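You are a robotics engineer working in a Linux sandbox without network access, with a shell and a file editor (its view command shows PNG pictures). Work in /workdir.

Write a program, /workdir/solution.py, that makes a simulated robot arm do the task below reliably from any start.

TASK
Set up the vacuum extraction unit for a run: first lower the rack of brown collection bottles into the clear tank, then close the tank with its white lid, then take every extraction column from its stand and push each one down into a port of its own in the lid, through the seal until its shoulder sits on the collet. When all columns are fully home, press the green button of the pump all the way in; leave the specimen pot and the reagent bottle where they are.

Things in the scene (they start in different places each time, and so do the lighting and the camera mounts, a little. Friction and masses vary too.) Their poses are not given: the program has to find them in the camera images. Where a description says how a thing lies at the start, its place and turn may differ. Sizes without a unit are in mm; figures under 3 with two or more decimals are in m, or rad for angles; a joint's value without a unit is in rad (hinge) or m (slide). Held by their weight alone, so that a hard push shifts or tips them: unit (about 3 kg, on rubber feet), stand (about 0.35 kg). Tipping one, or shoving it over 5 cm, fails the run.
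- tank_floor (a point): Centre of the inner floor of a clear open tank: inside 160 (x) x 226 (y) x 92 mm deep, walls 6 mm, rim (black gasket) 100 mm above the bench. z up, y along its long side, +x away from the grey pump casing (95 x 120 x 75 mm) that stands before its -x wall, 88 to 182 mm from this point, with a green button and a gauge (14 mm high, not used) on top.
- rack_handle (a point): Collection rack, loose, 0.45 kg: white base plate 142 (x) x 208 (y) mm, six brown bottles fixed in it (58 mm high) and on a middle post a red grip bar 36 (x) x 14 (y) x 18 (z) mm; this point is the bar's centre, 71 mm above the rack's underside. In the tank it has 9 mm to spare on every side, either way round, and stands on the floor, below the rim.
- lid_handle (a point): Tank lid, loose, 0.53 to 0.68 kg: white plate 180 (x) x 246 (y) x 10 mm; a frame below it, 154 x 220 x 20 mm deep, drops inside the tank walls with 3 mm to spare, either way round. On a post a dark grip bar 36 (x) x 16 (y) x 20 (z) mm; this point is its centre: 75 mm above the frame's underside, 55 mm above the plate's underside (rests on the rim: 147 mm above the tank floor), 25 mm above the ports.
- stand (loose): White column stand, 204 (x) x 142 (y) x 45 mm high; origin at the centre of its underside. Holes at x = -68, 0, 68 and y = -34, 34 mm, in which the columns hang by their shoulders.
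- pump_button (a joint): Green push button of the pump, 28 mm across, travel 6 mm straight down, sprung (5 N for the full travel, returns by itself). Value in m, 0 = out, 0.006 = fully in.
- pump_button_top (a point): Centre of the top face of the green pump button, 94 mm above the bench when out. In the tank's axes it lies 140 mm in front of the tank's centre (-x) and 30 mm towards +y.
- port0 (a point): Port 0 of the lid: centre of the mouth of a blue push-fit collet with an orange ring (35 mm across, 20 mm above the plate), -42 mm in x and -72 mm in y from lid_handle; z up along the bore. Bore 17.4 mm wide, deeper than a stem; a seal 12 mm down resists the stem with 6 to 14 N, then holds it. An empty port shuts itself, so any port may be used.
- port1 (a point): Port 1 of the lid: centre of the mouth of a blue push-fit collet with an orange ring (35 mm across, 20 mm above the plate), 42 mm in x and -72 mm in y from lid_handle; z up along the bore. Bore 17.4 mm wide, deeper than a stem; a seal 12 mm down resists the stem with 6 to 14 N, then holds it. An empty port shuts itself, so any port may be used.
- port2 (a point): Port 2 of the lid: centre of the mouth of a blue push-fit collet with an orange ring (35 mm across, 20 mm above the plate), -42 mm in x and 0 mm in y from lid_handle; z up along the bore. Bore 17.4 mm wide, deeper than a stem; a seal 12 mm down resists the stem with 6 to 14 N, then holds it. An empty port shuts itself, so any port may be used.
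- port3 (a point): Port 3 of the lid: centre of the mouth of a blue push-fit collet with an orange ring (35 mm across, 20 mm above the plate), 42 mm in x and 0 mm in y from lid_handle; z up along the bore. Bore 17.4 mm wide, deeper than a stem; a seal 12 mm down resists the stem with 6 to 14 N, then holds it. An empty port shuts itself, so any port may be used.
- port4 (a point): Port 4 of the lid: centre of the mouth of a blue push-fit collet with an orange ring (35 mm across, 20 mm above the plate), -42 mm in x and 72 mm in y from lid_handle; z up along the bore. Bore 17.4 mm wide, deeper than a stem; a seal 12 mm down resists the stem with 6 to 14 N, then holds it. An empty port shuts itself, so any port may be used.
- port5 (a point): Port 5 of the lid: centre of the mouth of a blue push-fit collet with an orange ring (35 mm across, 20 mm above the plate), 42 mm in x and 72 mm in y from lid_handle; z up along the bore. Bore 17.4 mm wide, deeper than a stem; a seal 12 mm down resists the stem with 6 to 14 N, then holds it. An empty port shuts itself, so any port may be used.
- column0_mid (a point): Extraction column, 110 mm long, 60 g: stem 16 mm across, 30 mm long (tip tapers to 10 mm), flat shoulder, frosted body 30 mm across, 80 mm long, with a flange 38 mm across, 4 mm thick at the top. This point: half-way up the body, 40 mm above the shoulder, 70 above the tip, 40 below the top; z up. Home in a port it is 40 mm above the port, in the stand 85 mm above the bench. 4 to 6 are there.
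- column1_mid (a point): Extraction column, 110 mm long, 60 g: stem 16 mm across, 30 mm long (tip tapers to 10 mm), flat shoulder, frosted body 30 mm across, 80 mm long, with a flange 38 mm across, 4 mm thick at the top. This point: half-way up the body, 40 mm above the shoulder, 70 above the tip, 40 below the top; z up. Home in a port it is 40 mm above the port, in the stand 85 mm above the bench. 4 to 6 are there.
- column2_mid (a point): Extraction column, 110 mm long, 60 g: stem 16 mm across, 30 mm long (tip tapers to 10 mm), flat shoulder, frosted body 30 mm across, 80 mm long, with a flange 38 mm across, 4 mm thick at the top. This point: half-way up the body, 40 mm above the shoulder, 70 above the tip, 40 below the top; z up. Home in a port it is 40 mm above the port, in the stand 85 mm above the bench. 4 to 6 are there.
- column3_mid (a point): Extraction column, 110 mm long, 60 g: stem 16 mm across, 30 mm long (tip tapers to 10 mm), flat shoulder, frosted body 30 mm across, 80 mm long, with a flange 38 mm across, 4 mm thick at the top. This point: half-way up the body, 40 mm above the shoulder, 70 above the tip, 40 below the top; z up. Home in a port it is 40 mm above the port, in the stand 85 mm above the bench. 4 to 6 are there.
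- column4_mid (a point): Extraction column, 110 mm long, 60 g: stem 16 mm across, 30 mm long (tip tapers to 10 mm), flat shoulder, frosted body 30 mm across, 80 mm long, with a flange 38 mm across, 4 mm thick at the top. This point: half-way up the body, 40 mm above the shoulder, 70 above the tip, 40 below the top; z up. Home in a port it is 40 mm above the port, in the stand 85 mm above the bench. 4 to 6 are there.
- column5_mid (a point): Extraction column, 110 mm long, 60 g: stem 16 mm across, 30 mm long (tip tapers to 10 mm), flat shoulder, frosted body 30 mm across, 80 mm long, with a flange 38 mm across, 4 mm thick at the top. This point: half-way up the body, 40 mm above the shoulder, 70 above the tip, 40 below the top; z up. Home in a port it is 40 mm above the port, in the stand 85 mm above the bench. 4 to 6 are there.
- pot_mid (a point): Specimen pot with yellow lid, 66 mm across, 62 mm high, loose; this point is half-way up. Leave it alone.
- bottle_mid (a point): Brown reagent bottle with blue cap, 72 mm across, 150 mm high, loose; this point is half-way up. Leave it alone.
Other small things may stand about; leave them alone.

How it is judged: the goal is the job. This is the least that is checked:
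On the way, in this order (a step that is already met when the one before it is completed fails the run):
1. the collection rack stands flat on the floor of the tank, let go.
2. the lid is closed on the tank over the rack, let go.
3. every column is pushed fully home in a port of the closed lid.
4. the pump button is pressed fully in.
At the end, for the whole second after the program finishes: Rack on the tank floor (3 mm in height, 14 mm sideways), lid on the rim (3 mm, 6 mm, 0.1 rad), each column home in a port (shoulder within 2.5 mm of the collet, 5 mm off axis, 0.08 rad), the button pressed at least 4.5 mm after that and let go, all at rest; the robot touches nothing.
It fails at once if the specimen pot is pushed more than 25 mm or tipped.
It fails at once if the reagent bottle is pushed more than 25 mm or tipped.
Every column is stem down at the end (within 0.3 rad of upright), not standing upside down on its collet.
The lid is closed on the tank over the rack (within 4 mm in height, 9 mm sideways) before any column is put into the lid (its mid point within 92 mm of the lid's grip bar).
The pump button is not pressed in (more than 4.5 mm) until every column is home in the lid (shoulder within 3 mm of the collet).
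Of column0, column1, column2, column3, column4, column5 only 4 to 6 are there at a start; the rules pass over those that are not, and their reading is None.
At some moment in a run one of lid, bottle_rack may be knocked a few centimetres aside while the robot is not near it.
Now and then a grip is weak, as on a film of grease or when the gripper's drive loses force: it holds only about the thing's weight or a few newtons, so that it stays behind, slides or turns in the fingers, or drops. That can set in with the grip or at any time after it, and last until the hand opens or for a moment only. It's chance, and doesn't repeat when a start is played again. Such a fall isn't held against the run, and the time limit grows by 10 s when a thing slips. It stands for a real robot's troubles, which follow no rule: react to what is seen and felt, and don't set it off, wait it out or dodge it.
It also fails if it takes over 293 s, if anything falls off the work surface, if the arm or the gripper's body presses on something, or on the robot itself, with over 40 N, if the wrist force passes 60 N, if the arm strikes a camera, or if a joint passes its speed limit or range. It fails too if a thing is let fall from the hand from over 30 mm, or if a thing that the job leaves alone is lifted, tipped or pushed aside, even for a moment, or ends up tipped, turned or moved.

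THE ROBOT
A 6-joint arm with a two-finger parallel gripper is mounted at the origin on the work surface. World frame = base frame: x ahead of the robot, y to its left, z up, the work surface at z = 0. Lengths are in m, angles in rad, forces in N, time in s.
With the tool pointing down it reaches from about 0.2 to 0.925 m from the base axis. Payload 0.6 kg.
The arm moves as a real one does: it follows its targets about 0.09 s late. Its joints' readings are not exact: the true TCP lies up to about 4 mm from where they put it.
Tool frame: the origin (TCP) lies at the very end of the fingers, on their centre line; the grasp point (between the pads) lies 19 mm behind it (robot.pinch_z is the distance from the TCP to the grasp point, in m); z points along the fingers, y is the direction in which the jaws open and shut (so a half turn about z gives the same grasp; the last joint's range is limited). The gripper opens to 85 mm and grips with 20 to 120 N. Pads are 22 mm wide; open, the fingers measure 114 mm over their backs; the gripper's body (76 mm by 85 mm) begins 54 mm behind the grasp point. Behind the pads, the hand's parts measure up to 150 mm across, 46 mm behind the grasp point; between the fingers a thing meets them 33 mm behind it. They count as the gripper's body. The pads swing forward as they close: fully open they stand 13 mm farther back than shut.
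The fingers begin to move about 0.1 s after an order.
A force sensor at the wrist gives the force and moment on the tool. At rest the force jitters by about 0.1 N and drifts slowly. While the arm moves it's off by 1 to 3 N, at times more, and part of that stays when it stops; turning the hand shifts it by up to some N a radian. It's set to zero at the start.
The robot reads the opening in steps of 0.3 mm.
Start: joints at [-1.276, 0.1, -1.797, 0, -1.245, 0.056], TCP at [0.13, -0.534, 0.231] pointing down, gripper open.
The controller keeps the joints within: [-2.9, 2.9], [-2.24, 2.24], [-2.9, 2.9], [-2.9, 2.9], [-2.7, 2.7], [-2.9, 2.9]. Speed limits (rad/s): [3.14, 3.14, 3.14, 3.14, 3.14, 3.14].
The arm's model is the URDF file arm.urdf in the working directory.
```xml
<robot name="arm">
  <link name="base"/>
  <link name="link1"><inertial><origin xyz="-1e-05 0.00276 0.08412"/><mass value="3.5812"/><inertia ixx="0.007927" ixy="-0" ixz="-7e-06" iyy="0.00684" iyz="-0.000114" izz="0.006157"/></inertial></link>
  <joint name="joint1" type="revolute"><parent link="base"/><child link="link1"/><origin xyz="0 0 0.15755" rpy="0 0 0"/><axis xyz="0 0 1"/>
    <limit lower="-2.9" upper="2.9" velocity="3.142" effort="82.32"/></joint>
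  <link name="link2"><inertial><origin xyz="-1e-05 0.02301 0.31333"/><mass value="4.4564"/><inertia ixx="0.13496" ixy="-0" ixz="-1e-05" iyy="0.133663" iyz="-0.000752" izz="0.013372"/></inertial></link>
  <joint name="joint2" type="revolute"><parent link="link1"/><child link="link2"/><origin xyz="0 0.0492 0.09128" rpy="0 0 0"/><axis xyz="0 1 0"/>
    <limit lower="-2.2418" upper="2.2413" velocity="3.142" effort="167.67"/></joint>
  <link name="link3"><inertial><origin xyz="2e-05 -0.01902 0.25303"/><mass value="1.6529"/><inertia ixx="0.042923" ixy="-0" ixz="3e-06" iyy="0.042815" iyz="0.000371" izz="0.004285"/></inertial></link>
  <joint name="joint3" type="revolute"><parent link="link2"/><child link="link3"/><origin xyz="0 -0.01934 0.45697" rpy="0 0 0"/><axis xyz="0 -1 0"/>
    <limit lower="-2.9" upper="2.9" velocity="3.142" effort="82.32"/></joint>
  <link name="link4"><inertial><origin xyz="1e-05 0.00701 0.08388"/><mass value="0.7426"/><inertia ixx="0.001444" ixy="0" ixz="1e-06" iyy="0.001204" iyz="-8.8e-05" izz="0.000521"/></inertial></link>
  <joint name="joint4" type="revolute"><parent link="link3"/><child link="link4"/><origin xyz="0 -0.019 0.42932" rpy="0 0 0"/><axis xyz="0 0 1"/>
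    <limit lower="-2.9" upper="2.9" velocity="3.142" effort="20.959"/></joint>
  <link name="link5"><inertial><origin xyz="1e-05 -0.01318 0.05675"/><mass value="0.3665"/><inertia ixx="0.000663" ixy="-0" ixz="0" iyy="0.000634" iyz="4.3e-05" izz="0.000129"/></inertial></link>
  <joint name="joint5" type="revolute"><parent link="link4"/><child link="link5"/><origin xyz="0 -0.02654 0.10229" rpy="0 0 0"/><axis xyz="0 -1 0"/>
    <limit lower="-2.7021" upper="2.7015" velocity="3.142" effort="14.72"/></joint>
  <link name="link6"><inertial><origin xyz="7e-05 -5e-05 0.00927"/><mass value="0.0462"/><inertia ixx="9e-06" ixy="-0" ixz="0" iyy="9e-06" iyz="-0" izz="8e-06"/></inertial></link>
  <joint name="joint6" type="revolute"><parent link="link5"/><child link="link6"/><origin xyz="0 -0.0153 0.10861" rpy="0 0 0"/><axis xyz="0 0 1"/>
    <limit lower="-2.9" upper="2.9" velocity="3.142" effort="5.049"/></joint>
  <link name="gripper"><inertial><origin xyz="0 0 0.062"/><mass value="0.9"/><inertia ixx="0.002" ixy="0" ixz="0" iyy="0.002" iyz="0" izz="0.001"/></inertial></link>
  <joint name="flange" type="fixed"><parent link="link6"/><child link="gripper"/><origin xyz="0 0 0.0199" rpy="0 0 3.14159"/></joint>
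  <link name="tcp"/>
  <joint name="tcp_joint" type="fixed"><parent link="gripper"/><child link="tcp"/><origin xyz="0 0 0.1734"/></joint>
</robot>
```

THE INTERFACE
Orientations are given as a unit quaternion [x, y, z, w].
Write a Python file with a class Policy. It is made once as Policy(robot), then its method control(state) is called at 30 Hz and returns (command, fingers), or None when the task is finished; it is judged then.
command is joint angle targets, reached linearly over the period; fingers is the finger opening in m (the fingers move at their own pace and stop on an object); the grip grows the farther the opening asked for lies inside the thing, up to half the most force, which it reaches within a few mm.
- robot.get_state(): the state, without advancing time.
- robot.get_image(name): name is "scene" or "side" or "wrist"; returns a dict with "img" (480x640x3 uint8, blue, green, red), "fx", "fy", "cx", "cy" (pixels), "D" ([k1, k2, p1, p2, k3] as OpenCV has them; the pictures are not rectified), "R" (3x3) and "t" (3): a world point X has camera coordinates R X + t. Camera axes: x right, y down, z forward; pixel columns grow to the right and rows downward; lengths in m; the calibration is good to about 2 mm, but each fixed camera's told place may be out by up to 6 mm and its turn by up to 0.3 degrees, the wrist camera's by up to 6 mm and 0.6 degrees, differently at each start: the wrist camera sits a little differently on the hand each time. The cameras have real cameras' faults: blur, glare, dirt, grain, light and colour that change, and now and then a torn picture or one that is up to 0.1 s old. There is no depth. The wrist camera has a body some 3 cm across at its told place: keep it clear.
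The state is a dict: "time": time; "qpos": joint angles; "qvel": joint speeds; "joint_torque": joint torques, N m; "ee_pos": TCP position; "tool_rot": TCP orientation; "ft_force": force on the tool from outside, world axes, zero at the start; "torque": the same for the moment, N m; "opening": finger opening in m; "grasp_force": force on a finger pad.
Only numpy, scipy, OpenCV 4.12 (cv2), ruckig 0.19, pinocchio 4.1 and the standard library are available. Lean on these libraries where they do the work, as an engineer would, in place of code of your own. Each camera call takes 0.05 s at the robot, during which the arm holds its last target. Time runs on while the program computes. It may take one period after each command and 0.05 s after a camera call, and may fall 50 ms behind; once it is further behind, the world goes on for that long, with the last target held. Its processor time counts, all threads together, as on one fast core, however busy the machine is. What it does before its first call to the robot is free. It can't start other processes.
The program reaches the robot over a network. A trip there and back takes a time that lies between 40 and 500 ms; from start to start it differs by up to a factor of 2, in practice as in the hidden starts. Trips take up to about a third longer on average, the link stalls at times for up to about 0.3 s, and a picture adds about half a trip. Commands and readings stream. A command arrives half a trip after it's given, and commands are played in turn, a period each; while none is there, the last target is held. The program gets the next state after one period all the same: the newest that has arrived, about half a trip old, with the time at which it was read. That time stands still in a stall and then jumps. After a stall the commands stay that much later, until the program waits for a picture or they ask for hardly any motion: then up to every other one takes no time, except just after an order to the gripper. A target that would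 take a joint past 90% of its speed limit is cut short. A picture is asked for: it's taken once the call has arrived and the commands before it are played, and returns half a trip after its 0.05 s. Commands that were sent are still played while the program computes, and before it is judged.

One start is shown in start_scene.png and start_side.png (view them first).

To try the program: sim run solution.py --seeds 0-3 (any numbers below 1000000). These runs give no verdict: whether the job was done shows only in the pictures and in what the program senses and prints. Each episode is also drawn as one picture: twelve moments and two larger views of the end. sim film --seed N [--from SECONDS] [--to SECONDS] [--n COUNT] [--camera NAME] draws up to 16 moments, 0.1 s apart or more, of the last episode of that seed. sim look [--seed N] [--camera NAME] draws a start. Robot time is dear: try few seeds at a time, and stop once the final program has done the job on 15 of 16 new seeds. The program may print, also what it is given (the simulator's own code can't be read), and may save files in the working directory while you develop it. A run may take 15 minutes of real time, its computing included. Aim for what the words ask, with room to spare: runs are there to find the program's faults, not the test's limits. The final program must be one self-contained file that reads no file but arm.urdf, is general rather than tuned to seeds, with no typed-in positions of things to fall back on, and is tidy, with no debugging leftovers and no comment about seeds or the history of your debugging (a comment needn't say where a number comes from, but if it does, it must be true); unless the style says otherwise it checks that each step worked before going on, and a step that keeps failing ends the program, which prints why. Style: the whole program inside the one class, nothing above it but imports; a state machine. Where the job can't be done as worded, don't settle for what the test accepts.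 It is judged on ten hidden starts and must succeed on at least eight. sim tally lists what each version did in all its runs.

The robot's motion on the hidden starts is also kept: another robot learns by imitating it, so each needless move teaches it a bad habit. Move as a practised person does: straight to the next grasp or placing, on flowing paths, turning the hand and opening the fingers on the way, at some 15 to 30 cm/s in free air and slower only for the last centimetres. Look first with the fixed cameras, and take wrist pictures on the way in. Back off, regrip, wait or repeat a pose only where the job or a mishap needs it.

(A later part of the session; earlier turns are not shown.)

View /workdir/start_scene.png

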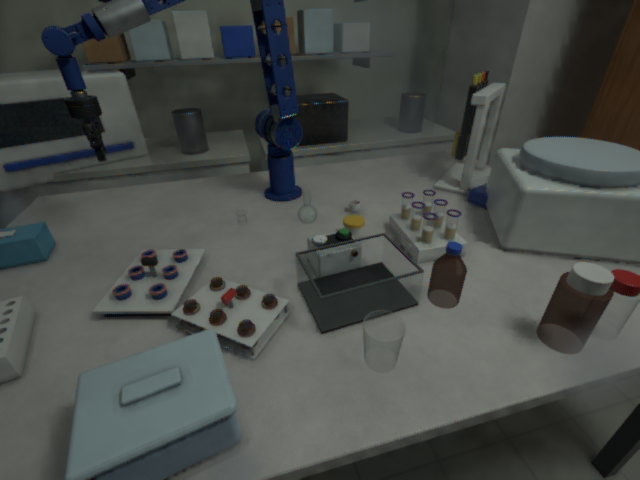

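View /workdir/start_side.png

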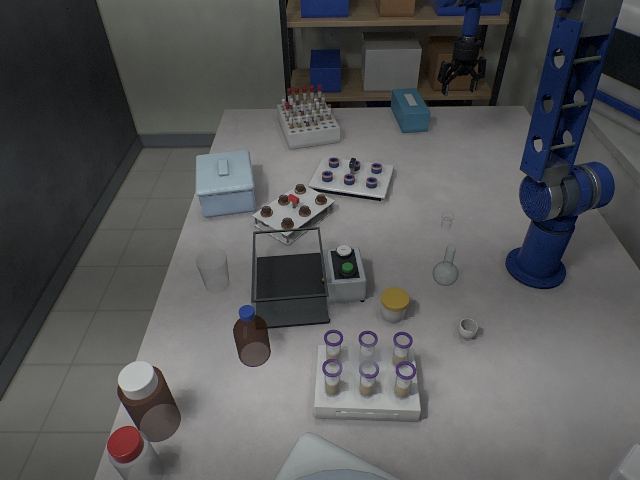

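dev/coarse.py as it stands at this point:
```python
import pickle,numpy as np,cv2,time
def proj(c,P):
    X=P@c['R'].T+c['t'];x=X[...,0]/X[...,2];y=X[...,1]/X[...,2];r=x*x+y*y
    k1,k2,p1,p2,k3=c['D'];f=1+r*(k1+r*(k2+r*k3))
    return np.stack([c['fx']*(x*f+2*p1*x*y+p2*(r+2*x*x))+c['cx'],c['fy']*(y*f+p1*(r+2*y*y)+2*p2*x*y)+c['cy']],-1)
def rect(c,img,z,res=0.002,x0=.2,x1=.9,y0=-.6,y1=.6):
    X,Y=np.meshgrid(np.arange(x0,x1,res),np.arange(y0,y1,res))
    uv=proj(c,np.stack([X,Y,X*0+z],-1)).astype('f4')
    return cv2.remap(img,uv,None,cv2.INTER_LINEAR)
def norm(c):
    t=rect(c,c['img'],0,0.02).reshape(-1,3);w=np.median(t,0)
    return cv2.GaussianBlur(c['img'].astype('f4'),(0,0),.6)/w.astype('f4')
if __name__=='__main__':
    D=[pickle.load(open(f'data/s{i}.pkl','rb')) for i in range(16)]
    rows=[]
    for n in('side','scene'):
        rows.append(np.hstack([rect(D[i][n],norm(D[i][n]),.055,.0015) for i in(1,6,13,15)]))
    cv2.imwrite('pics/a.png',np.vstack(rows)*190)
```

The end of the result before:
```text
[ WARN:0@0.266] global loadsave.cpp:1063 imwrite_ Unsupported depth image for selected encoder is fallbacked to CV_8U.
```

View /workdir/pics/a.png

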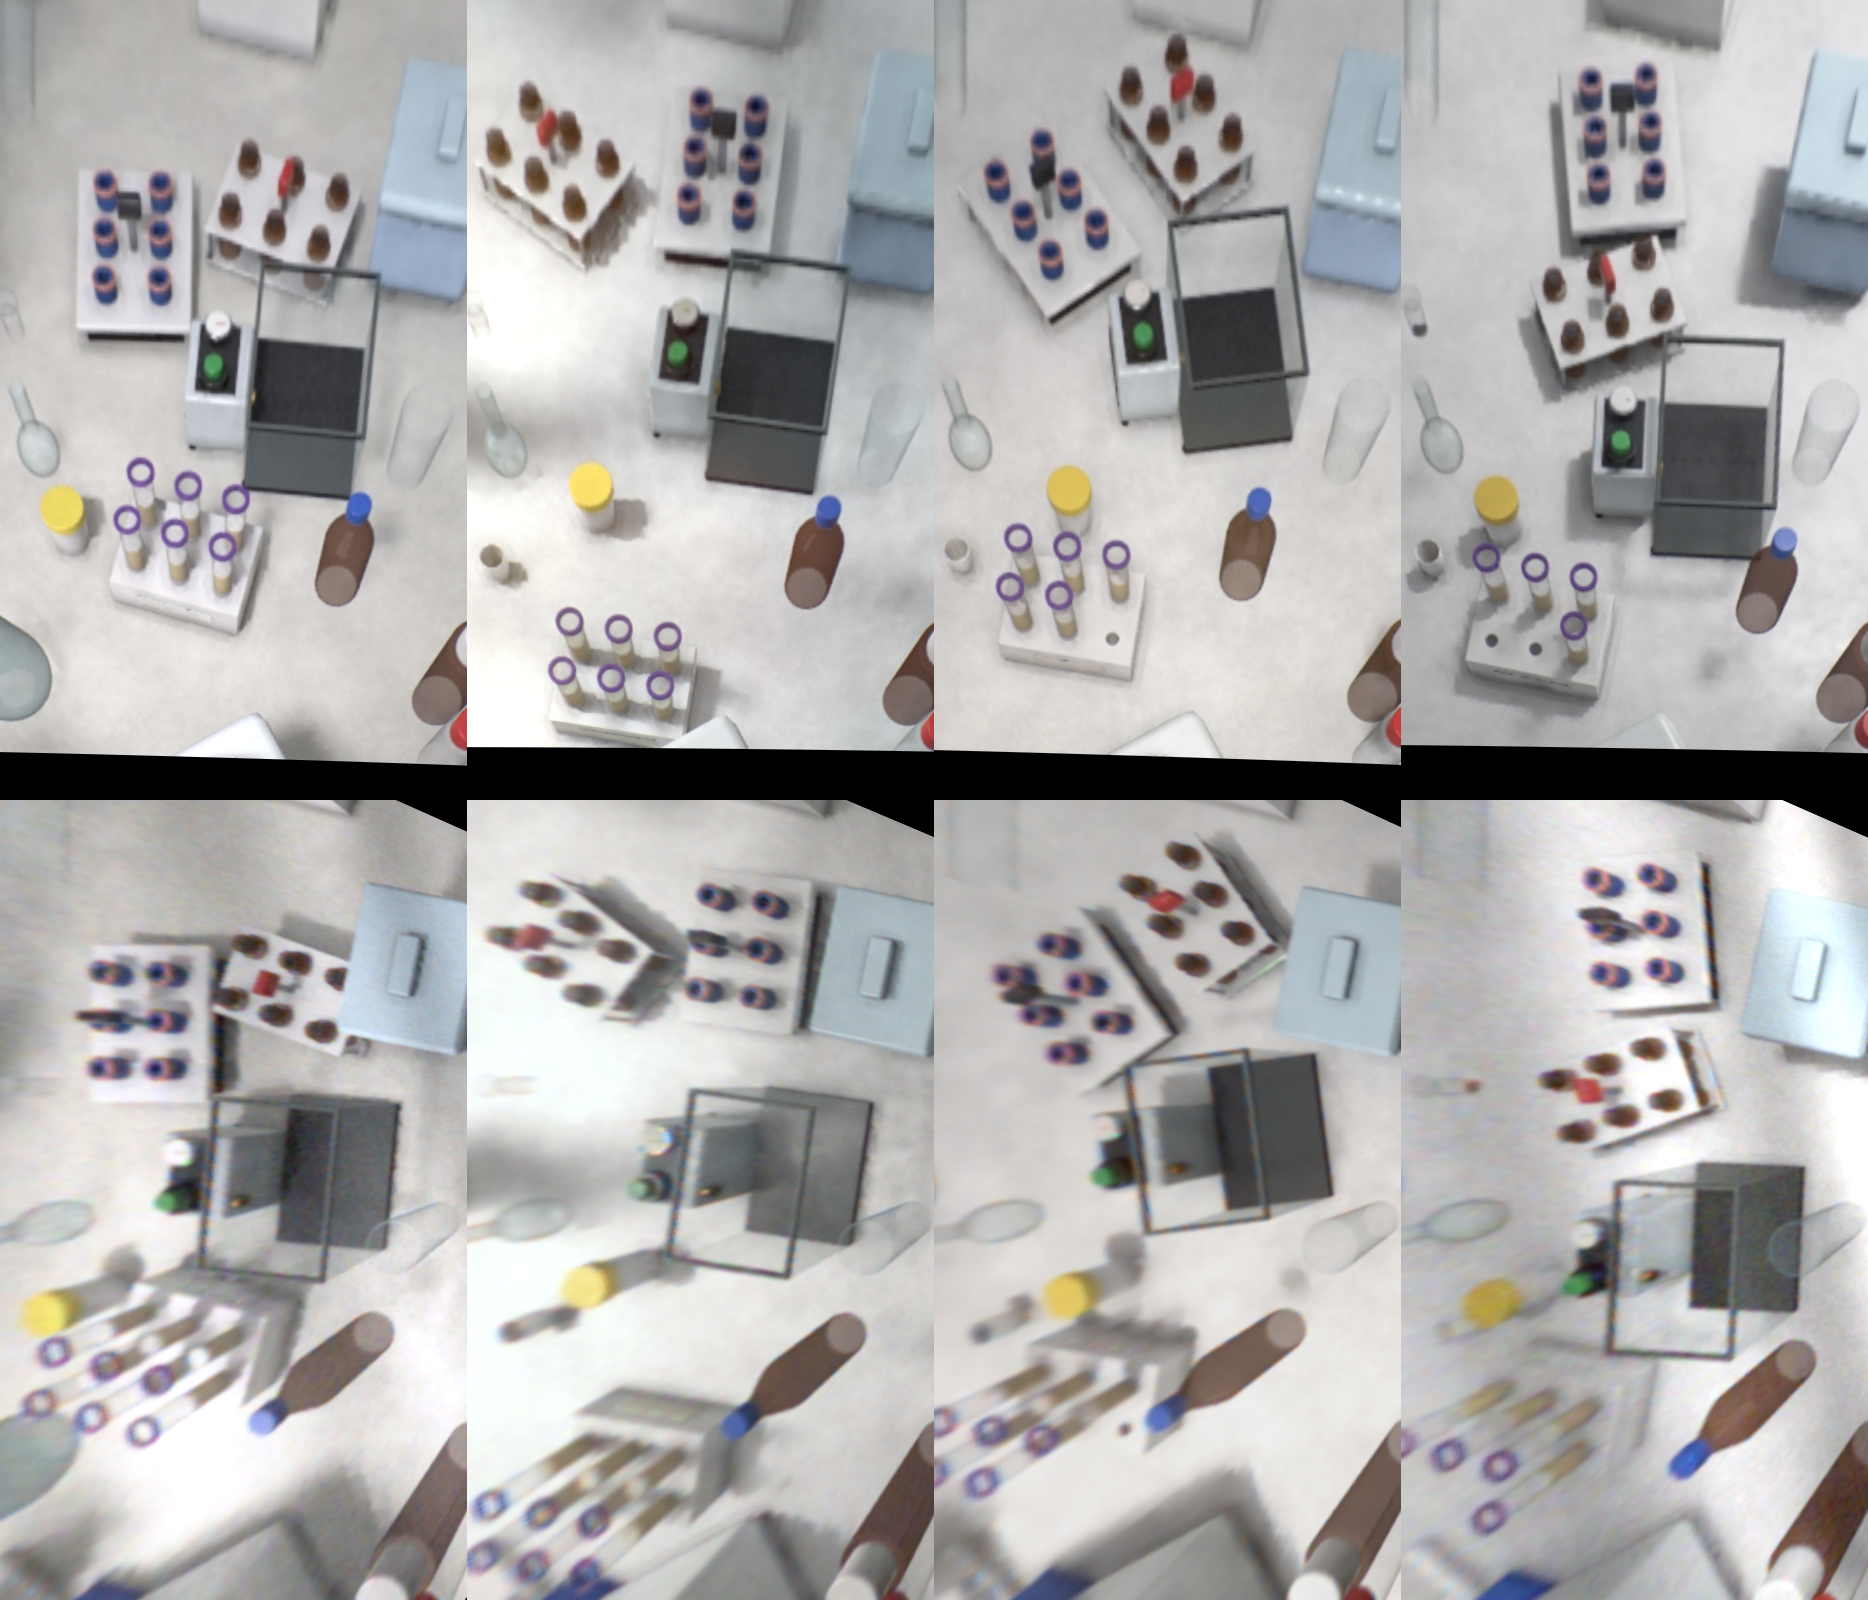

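```bash
cd /workdir; cat > dev/coarse2.py <<'E'
import sys;sys.path.insert(0,'dev')
from coarse import *
cv2.setNumThreads(1)
SIX=np.array([(x,y) for y in(-.072,0,.072) for x in(-.042,.042)])
HOLES=np.array([(x,y) for y in(-.034,.034) for x in(-.068,0,.068)])
def feats(c):
    im=norm(c);b,g,r=cv2.split(im);s=(b+g+r)/3;d=s+.15
    close=cv2.morphologyEx(s,cv2.MORPH_CLOSE,np.ones((7,7),'u1'))
    close2=cv2.morphologyEx(s,cv2.MORPH_CLOSE,np.ones((21,21),'u1'))
    spot=(close2-s)/(close2+.1)
    f=dict(red=(r-np.maximum(g,b))/d/.7,blue=(b-g)/d/.3*np.clip(spot*2,0,1),green=(g-np.maximum(r,b))/d/.3,
      purple=((r+b)/2-g-np.maximum(0,(b-r)-.25)-np.maximum(0,r-b))/d/.25,brown=np.clip((r-b)/d/.2,0,1)*np.clip(spot*2,0,1),line=(close-s)/(close+.1)/.4)
    return {k:np.clip(v,0,1) for k,v in f.items()}
res=.003;x0,x1,y0,y1=.15,.93,-.66,.66
def plane(cs,f,z,sig):
    return cv2.GaussianBlur(sum(rect(c,c['f'][f],z,res,x0,x1,y0,y1) for c in cs)/len(cs),(0,0),sig/res)
def search(cs,parts,yaws):
    m=60;maps=[np.pad(plane(cs,f,z,sig)*w/len(p),m) for f,z,p,sig,w in parts];H,W=np.array(maps[0].shape)-2*m;best=(-1,)
    for a in yaws:
        R=np.array([[np.cos(a),-np.sin(a)],[np.sin(a),np.cos(a)]]);S=np.zeros((H,W),'f4')
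        for M,p in zip(maps,parts):
            for i,j in np.rint(p[2]@R.T/res).astype(int)+m: S+=M[j:j+H,i:i+W]
        _,v,_,(i,j)=cv2.minMaxLoc(S)
        if v>best[0]:best=(v,x0+i*res,y0+j*res,a)
    return np.array(best)
t=np.linspace(-.9,.9,7)
RIM=np.array([(s*.083,u*.116) for s in(-1,1) for u in t]+[(u*.083,s*.116) for s in(-1,1) for u in t[::2]])
half=np.radians(np.arange(-90,90,4))
def find(cs):
    return dict(rack=search(cs,[('brown',.048,SIX,.006,1),('red',.073,np.zeros((1,2)),.005,.5)],half),
    lid=search(cs,[('blue',.043,SIX,.007,1)],half),
    tank=search(cs,[('line',.1,RIM,.003,1),('green',.092,np.array([[-.14,.03]]),.006,.5)],np.radians(np.arange(-45,45,2))),
    stand=search(cs,[('purple',.123,HOLES,.011,1)],half))
if __name__=='__main__':
    out=[];P={}
    for i in range(16):
        d=pickle.load(open(f'data/s{i}.pkl','rb'));cs=[d['scene'],d['side']];t0=time.time()
        for c in cs:c['f']=feats(c)
        p=find(cs);P[i]=p;print(i,round(time.time()-t0,2),{k:np.round(v,3).tolist() for k,v in p.items()})
        im=d['side']['img'].copy()
        for k,pts,z in(('rack',SIX,.058),('lid',SIX,.05),('tank',RIM,.1),('stand',HOLES,.125)):
            _,x,y,a=p[k];R=np.array([[np.cos(a),-np.sin(a)],[np.sin(a),np.cos(a)]]);q=pts@R.T+[x,y]
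            for u in proj(d['side'],np.c_[q,q[:,0]*0+z]):cv2.circle(im,tuple(np.rint(u).astype(int)),1,(0,255,0),-1)
        out.append(cv2.resize(im[130:460,200:480],None,fx=1.3,fy=1.3))
    cv2.imwrite('pics/a.png',np.vstack([np.hstack(out[i:i+4]) for i in range(0,16,4)]));pickle.dump(P,open('data/poses.pkl','wb'))
E
python3 dev/coarse2.py
```

View /workdir/pics/a.png

```text
0 0.11 {'rack': [1.326, 0.387, -0.348, 1.152], 'lid': [0.611, 0.612, -0.333, 0.035], 'tank': [0.807, 0.651, -0.051, -0.052], 'stand': [0.195, 0.456, 0.246, 0.105]}
1 0.1 {'rack': [1.228, 0.627, -0.315, -1.222], 'lid': [0.626, 0.399, -0.27, 0.035], 'tank': [0.837, 0.66, -0.021, 0.122], 'stand': [0.301, 0.471, 0.231, 0.244]}
2 0.1 {'rack': [1.394, 0.648, -0.312, -0.175], 'lid': [0.58, 0.42, -0.246, 0.314], 'tank': [0.864, 0.66, 0.087, -0.122], 'stand': [0.255, 0.48, 0.363, -0.175]}
3 0.1 {'rack': [1.309, 0.567, -0.354, -1.361], 'lid': [0.629, 0.48, -0.165, -1.571], 'tank': [0.864, 0.606, 0.111, -0.122], 'stand': [0.336, 0.468, 0.432, 0.035]}
4 0.1 {'rack': [1.42, 0.387, -0.285, 0.663], 'lid': [0.58, 0.633, -0.333, -0.105], 'tank': [0.884, 0.627, 0.021, 0.052], 'stand': [0.288, 0.237, -0.021, -0.244]}
5 0.1 {'rack': [1.235, 0.603, -0.243, -1.501], 'lid': [0.269, 0.387, -0.267, 0.105], 'tank': [0.781, 0.603, 0.036, 0.052], 'stand': [0.19, 0.435, 0.387, 0.105]}
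6 0.1 {'rack': [1.132, 0.33, -0.387, -0.942], 'lid': [0.561, 0.582, -0.393, 0.105], 'tank': [0.729, 0.663, -0.036, 0.157], 'stand': [0.264, 0.426, 0.417, 0.175]}
7 0.1 {'rack': [1.429, 0.381, -0.357, -0.803], 'lid': [0.504, 0.636, -0.327, 0.105], 'tank': [0.93, 0.555, 0.012, -0.052], 'stand': [0.316, 0.531, 0.261, 0.314]}
8 0.1 {'rack': [1.157, 0.396, -0.279, -0.244], 'lid': [0.607, 0.624, -0.336, -0.175], 'tank': [0.78, 0.606, 0.117, 0.122], 'stand': [0.309, 0.522, 0.363, 0.384]}
9 0.1 {'rack': [1.031, 0.585, -0.402, -0.873], 'lid': [0.532, 0.489, -0.219, -1.152], 'tank': [0.737, 0.621, 0.09, 0.087], 'stand': [0.218, 0.54, 0.327, 0.105]}
10 0.1 {'rack': [1.14, 0.636, -0.312, 0.384], 'lid': [0.628, 0.432, -0.366, 0.244], 'tank': [0.71, 0.606, -0.012, 0.017], 'stand': [0.208, 0.45, 0.435, 0.175]}
11 0.1 {'rack': [1.208, 0.636, -0.3, -0.175], 'lid': [0.421, 0.378, -0.348, -0.873], 'tank': [0.871, 0.651, -0.03, -0.087], 'stand': [0.272, 0.438, 0.405, -0.035]}
12 0.1 {'rack': [1.241, 0.429, -0.234, -0.454], 'lid': [0.442, 0.633, -0.351, 0.105], 'tank': [0.844, 0.57, 0.057, -0.052], 'stand': [0.325, 0.444, 0.399, 0.593]}
13 0.11 {'rack': [1.424, 0.573, -0.438, -0.593], 'lid': [0.521, 0.36, -0.315, -0.593], 'tank': [0.982, 0.651, -0.096, -0.122], 'stand': [0.267, 0.408, 0.312, 0.175]}
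14 0.1 {'rack': [0.885, 0.621, -0.357, -0.454], 'lid': [0.684, 0.366, -0.336, 1.012], 'tank': [0.751, 0.624, -0.03, 0.017], 'stand': [0.296, 0.441, 0.39, 0.105]}
15 0.11 {'rack': [1.365, 0.51, -0.162, 1.222], 'lid': [0.524, 0.54, -0.402, -0.105], 'tank': [0.989, 0.669, 0.078, 0.052], 'stand': [0.25, 0.405, 0.333, 0.175]}
```

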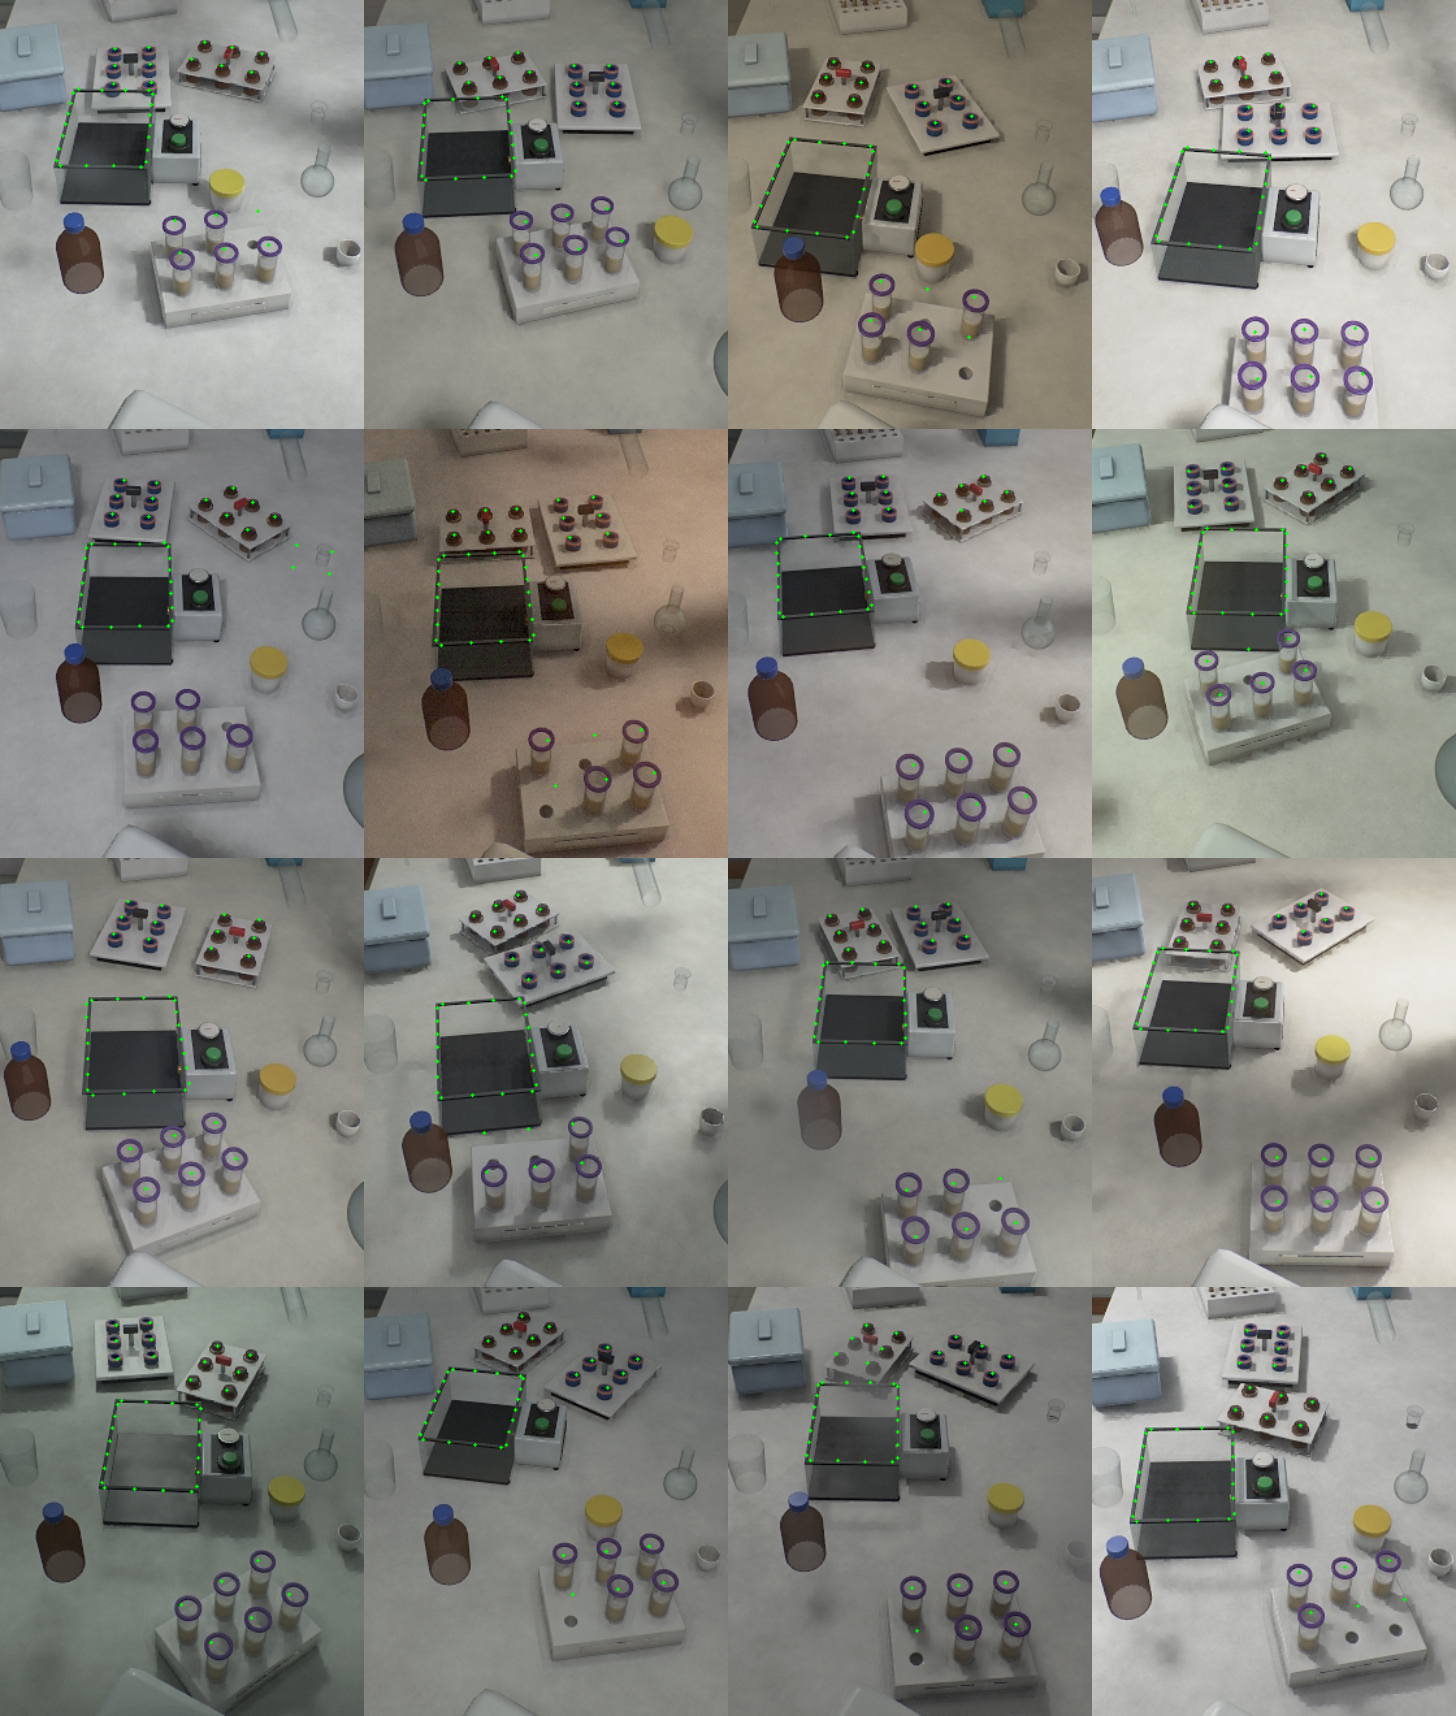

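```bash
cd /workdir; cat > dev/base.py <<'E'
import numpy as np, cv2, pickle, time
import pinocchio as pin
from ruckig import Ruckig, InputParameter, Trajectory
class Base:
    DT=1/30
    def __init__(s, robot):
        cv2.setNumThreads(1)
        s.robot=robot
        s.model=pin.buildModelFromUrdf('arm.urdf'); s.data=s.model.createData(); s.tcp=s.model.getFrameId('tcp')
        s.gen=None; s.log=[]; s.pics=[]; s.fingers=.085
    def control(s, st):
        s.st=st
        if s.gen is None:
            s.q=np.array(st['qpos']); T=s.fk(s.q)
            s.pose=np.r_[T.translation,np.arctan2(T.rotation[1,0],T.rotation[0,0])]
            s.gen=s.run()
        try: next(s.gen)
        except StopIteration:
            pickle.dump(dict(log=s.log,pics=s.pics),open('/workdir/data/%s_%d.pkl'%(s.NAME,s.seed),'wb')); return None
        s.log.append(dict(st,cmd=s.pose.copy(),fing=s.fingers,qc=s.q.copy()))
        return s.q.copy(), s.fingers
    def fk(s,q):
        pin.framesForwardKinematics(s.model,s.data,q); return s.data.oMf[s.tcp].copy()
    def aim(s,p):
        c,n=np.cos(p[3]),np.sin(p[3]); G=pin.SE3(np.array([[c,n,0],[n,-c,0],[0,0,-1.]]),np.array(p[:3]))
        for _ in range(3):
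            e=pin.log6(s.fk(s.q).actInv(G)).vector
            s.q=s.q+np.linalg.solve(pin.computeFrameJacobian(s.model,s.data,s.q,s.tcp),e)
        s.pose=np.array(p,float)
    def go(s,p,v=.25):
        a=s.pose.copy(); d=np.array(p)-a; L=max(np.linalg.norm(d[:3]),abs(d[3])*.18,1e-5)
        i=InputParameter(1); i.target_position=[L]; i.max_velocity=[v]; i.max_acceleration=[.8]; i.max_jerk=[4.]
        tr=Trajectory(1); Ruckig(1).calculate(i,tr)
        for t in np.arange(s.DT,tr.duration+s.DT,s.DT):
            s.aim(a+d*tr.at_time(min(t,tr.duration))[0][0]/L); yield
    def wait(s,t):
        for _ in range(int(t*30)): yield
    def snap(s,tag,name='wrist'):
        c=s.robot.get_image(name); c['tag']=tag; c['name']=name; c['st']=s.robot.get_state(); c['cmd']=s.pose.copy(); c['i']=len(s.log); s.pics.append(c); return c
    def ident(s):
        c=s.snap('start','side'); s.snap('start','scene')
        e=[np.abs(pickle.load(open(f'/workdir/data/s{i}.pkl','rb'))['side']['t']-c['t']).sum() for i in range(16)]
        s.seed=int(np.argmin(e)); s.P={k:v[1:] for k,v in pickle.load(open('/workdir/data/poses.pkl','rb'))[s.seed].items()}
E
cat > dev/views_body.py <<'E'
class Policy(Base):
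    NAME='views'
    def run(s):
        s.ident(); P=s.P; s.snap('start')
        for k,top in(('rack',.08),('lid',.085),('tank',.1),('stand',.125)):
            x,y,a=P[k]
            if k=='stand': a+=np.pi/4
            s.fingers=.085 if k=='rack' else .05
            yield from s.go([x,y,.26,a]); yield from s.wait(.3); s.snap(k)
            yield from s.go([x,y,top+.08,a]); yield from s.wait(.3); s.snap(k)
            yield from s.go([x,y,top+.03,a]); yield from s.wait(.3); s.snap(k)
            yield from s.go([x,y,top+.08,a+(-1.5 if a>0 else 1.5)]); yield from s.wait(.3); s.snap(k)
            yield from s.go([x,y,.22,s.pose[3]])
        for w in(.085,.07,.06,.04,.03,.016,0):
            s.fingers=w; yield from s.wait(.8); s.snap('f')
E
cat dev/base.py dev/views_body.py > dev/views.py; sim run dev/views.py --seeds 0-2; ls data pics
cat > dev/sheet.py <<'E'
import pickle,sys,numpy as np,cv2
d=pickle.load(open(sys.argv[1],'rb'));idx=eval(sys.argv[2]);n=int(sys.argv[3]) if len(sys.argv)>3 else 3
ims=[]
for i in idx:
    c=d['pics'][i];im=c['img'].copy();cv2.putText(im,f"{i} {c['tag']} {c['st']['time']:.1f}",(5,20),0,.7,(0,0,255),2);ims.append(im)
while len(ims)%n:ims.append(ims[0]*0)
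cv2.imwrite('pics/a.png',np.vstack([np.hstack(ims[i:i+n]) for i in range(0,len(ims),n)]))
E
python3 dev/sheet.py data/views_0.pkl "[3,4,5,7,8,9,11,12,13,15,16,17]"
```

View /workdir/pics/a.png

```text
seed 0: ran (41.9 s, 0.05 s of it while the program computed)
  peaks (forces smoothed over 0.04 s; joint_speed as a share of its limit): {'wrist_N': 1.87, 'joint_speed': 0.42}
seed 1: ran (40.16 s, 0.08 s of it while the program computed)
  peaks (forces smoothed over 0.04 s; joint_speed as a share of its limit): {'wrist_N': 1.35, 'joint_speed': 0.42}
seed 2: ran (41.41 s, 0.05 s of it while the program computed)
  peaks (forces smoothed over 0.04 s; joint_speed as a share of its limit): {'wrist_N': 1.69, 'joint_speed': 0.42}
seed 0 drawn, picture: /workdir/pics/film_19_0.png
seed 1 drawn, picture: /workdir/pics/film_19_1.png
seed 2 drawn, picture: /workdir/pics/film_19_2.png
3 run
data:
poses.pkl
s0.pkl
s1.pkl
s10.pkl
s11.pkl
s12.pkl
s13.pkl
s14.pkl
s15.pkl
s2.pkl
s3.pkl
s4.pkl
s5.pkl
s6.pkl
s7.pkl
s8.pkl
s9.pkl
views_0.pkl
views_1.pkl
views_4.pkl

pics:
a.png
film_19_0.png
film_19_1.png
film_19_2.png
look_1.png
m_scene0.png
m_scene1.png
m_side0.png
m_side1.png
w.png
```

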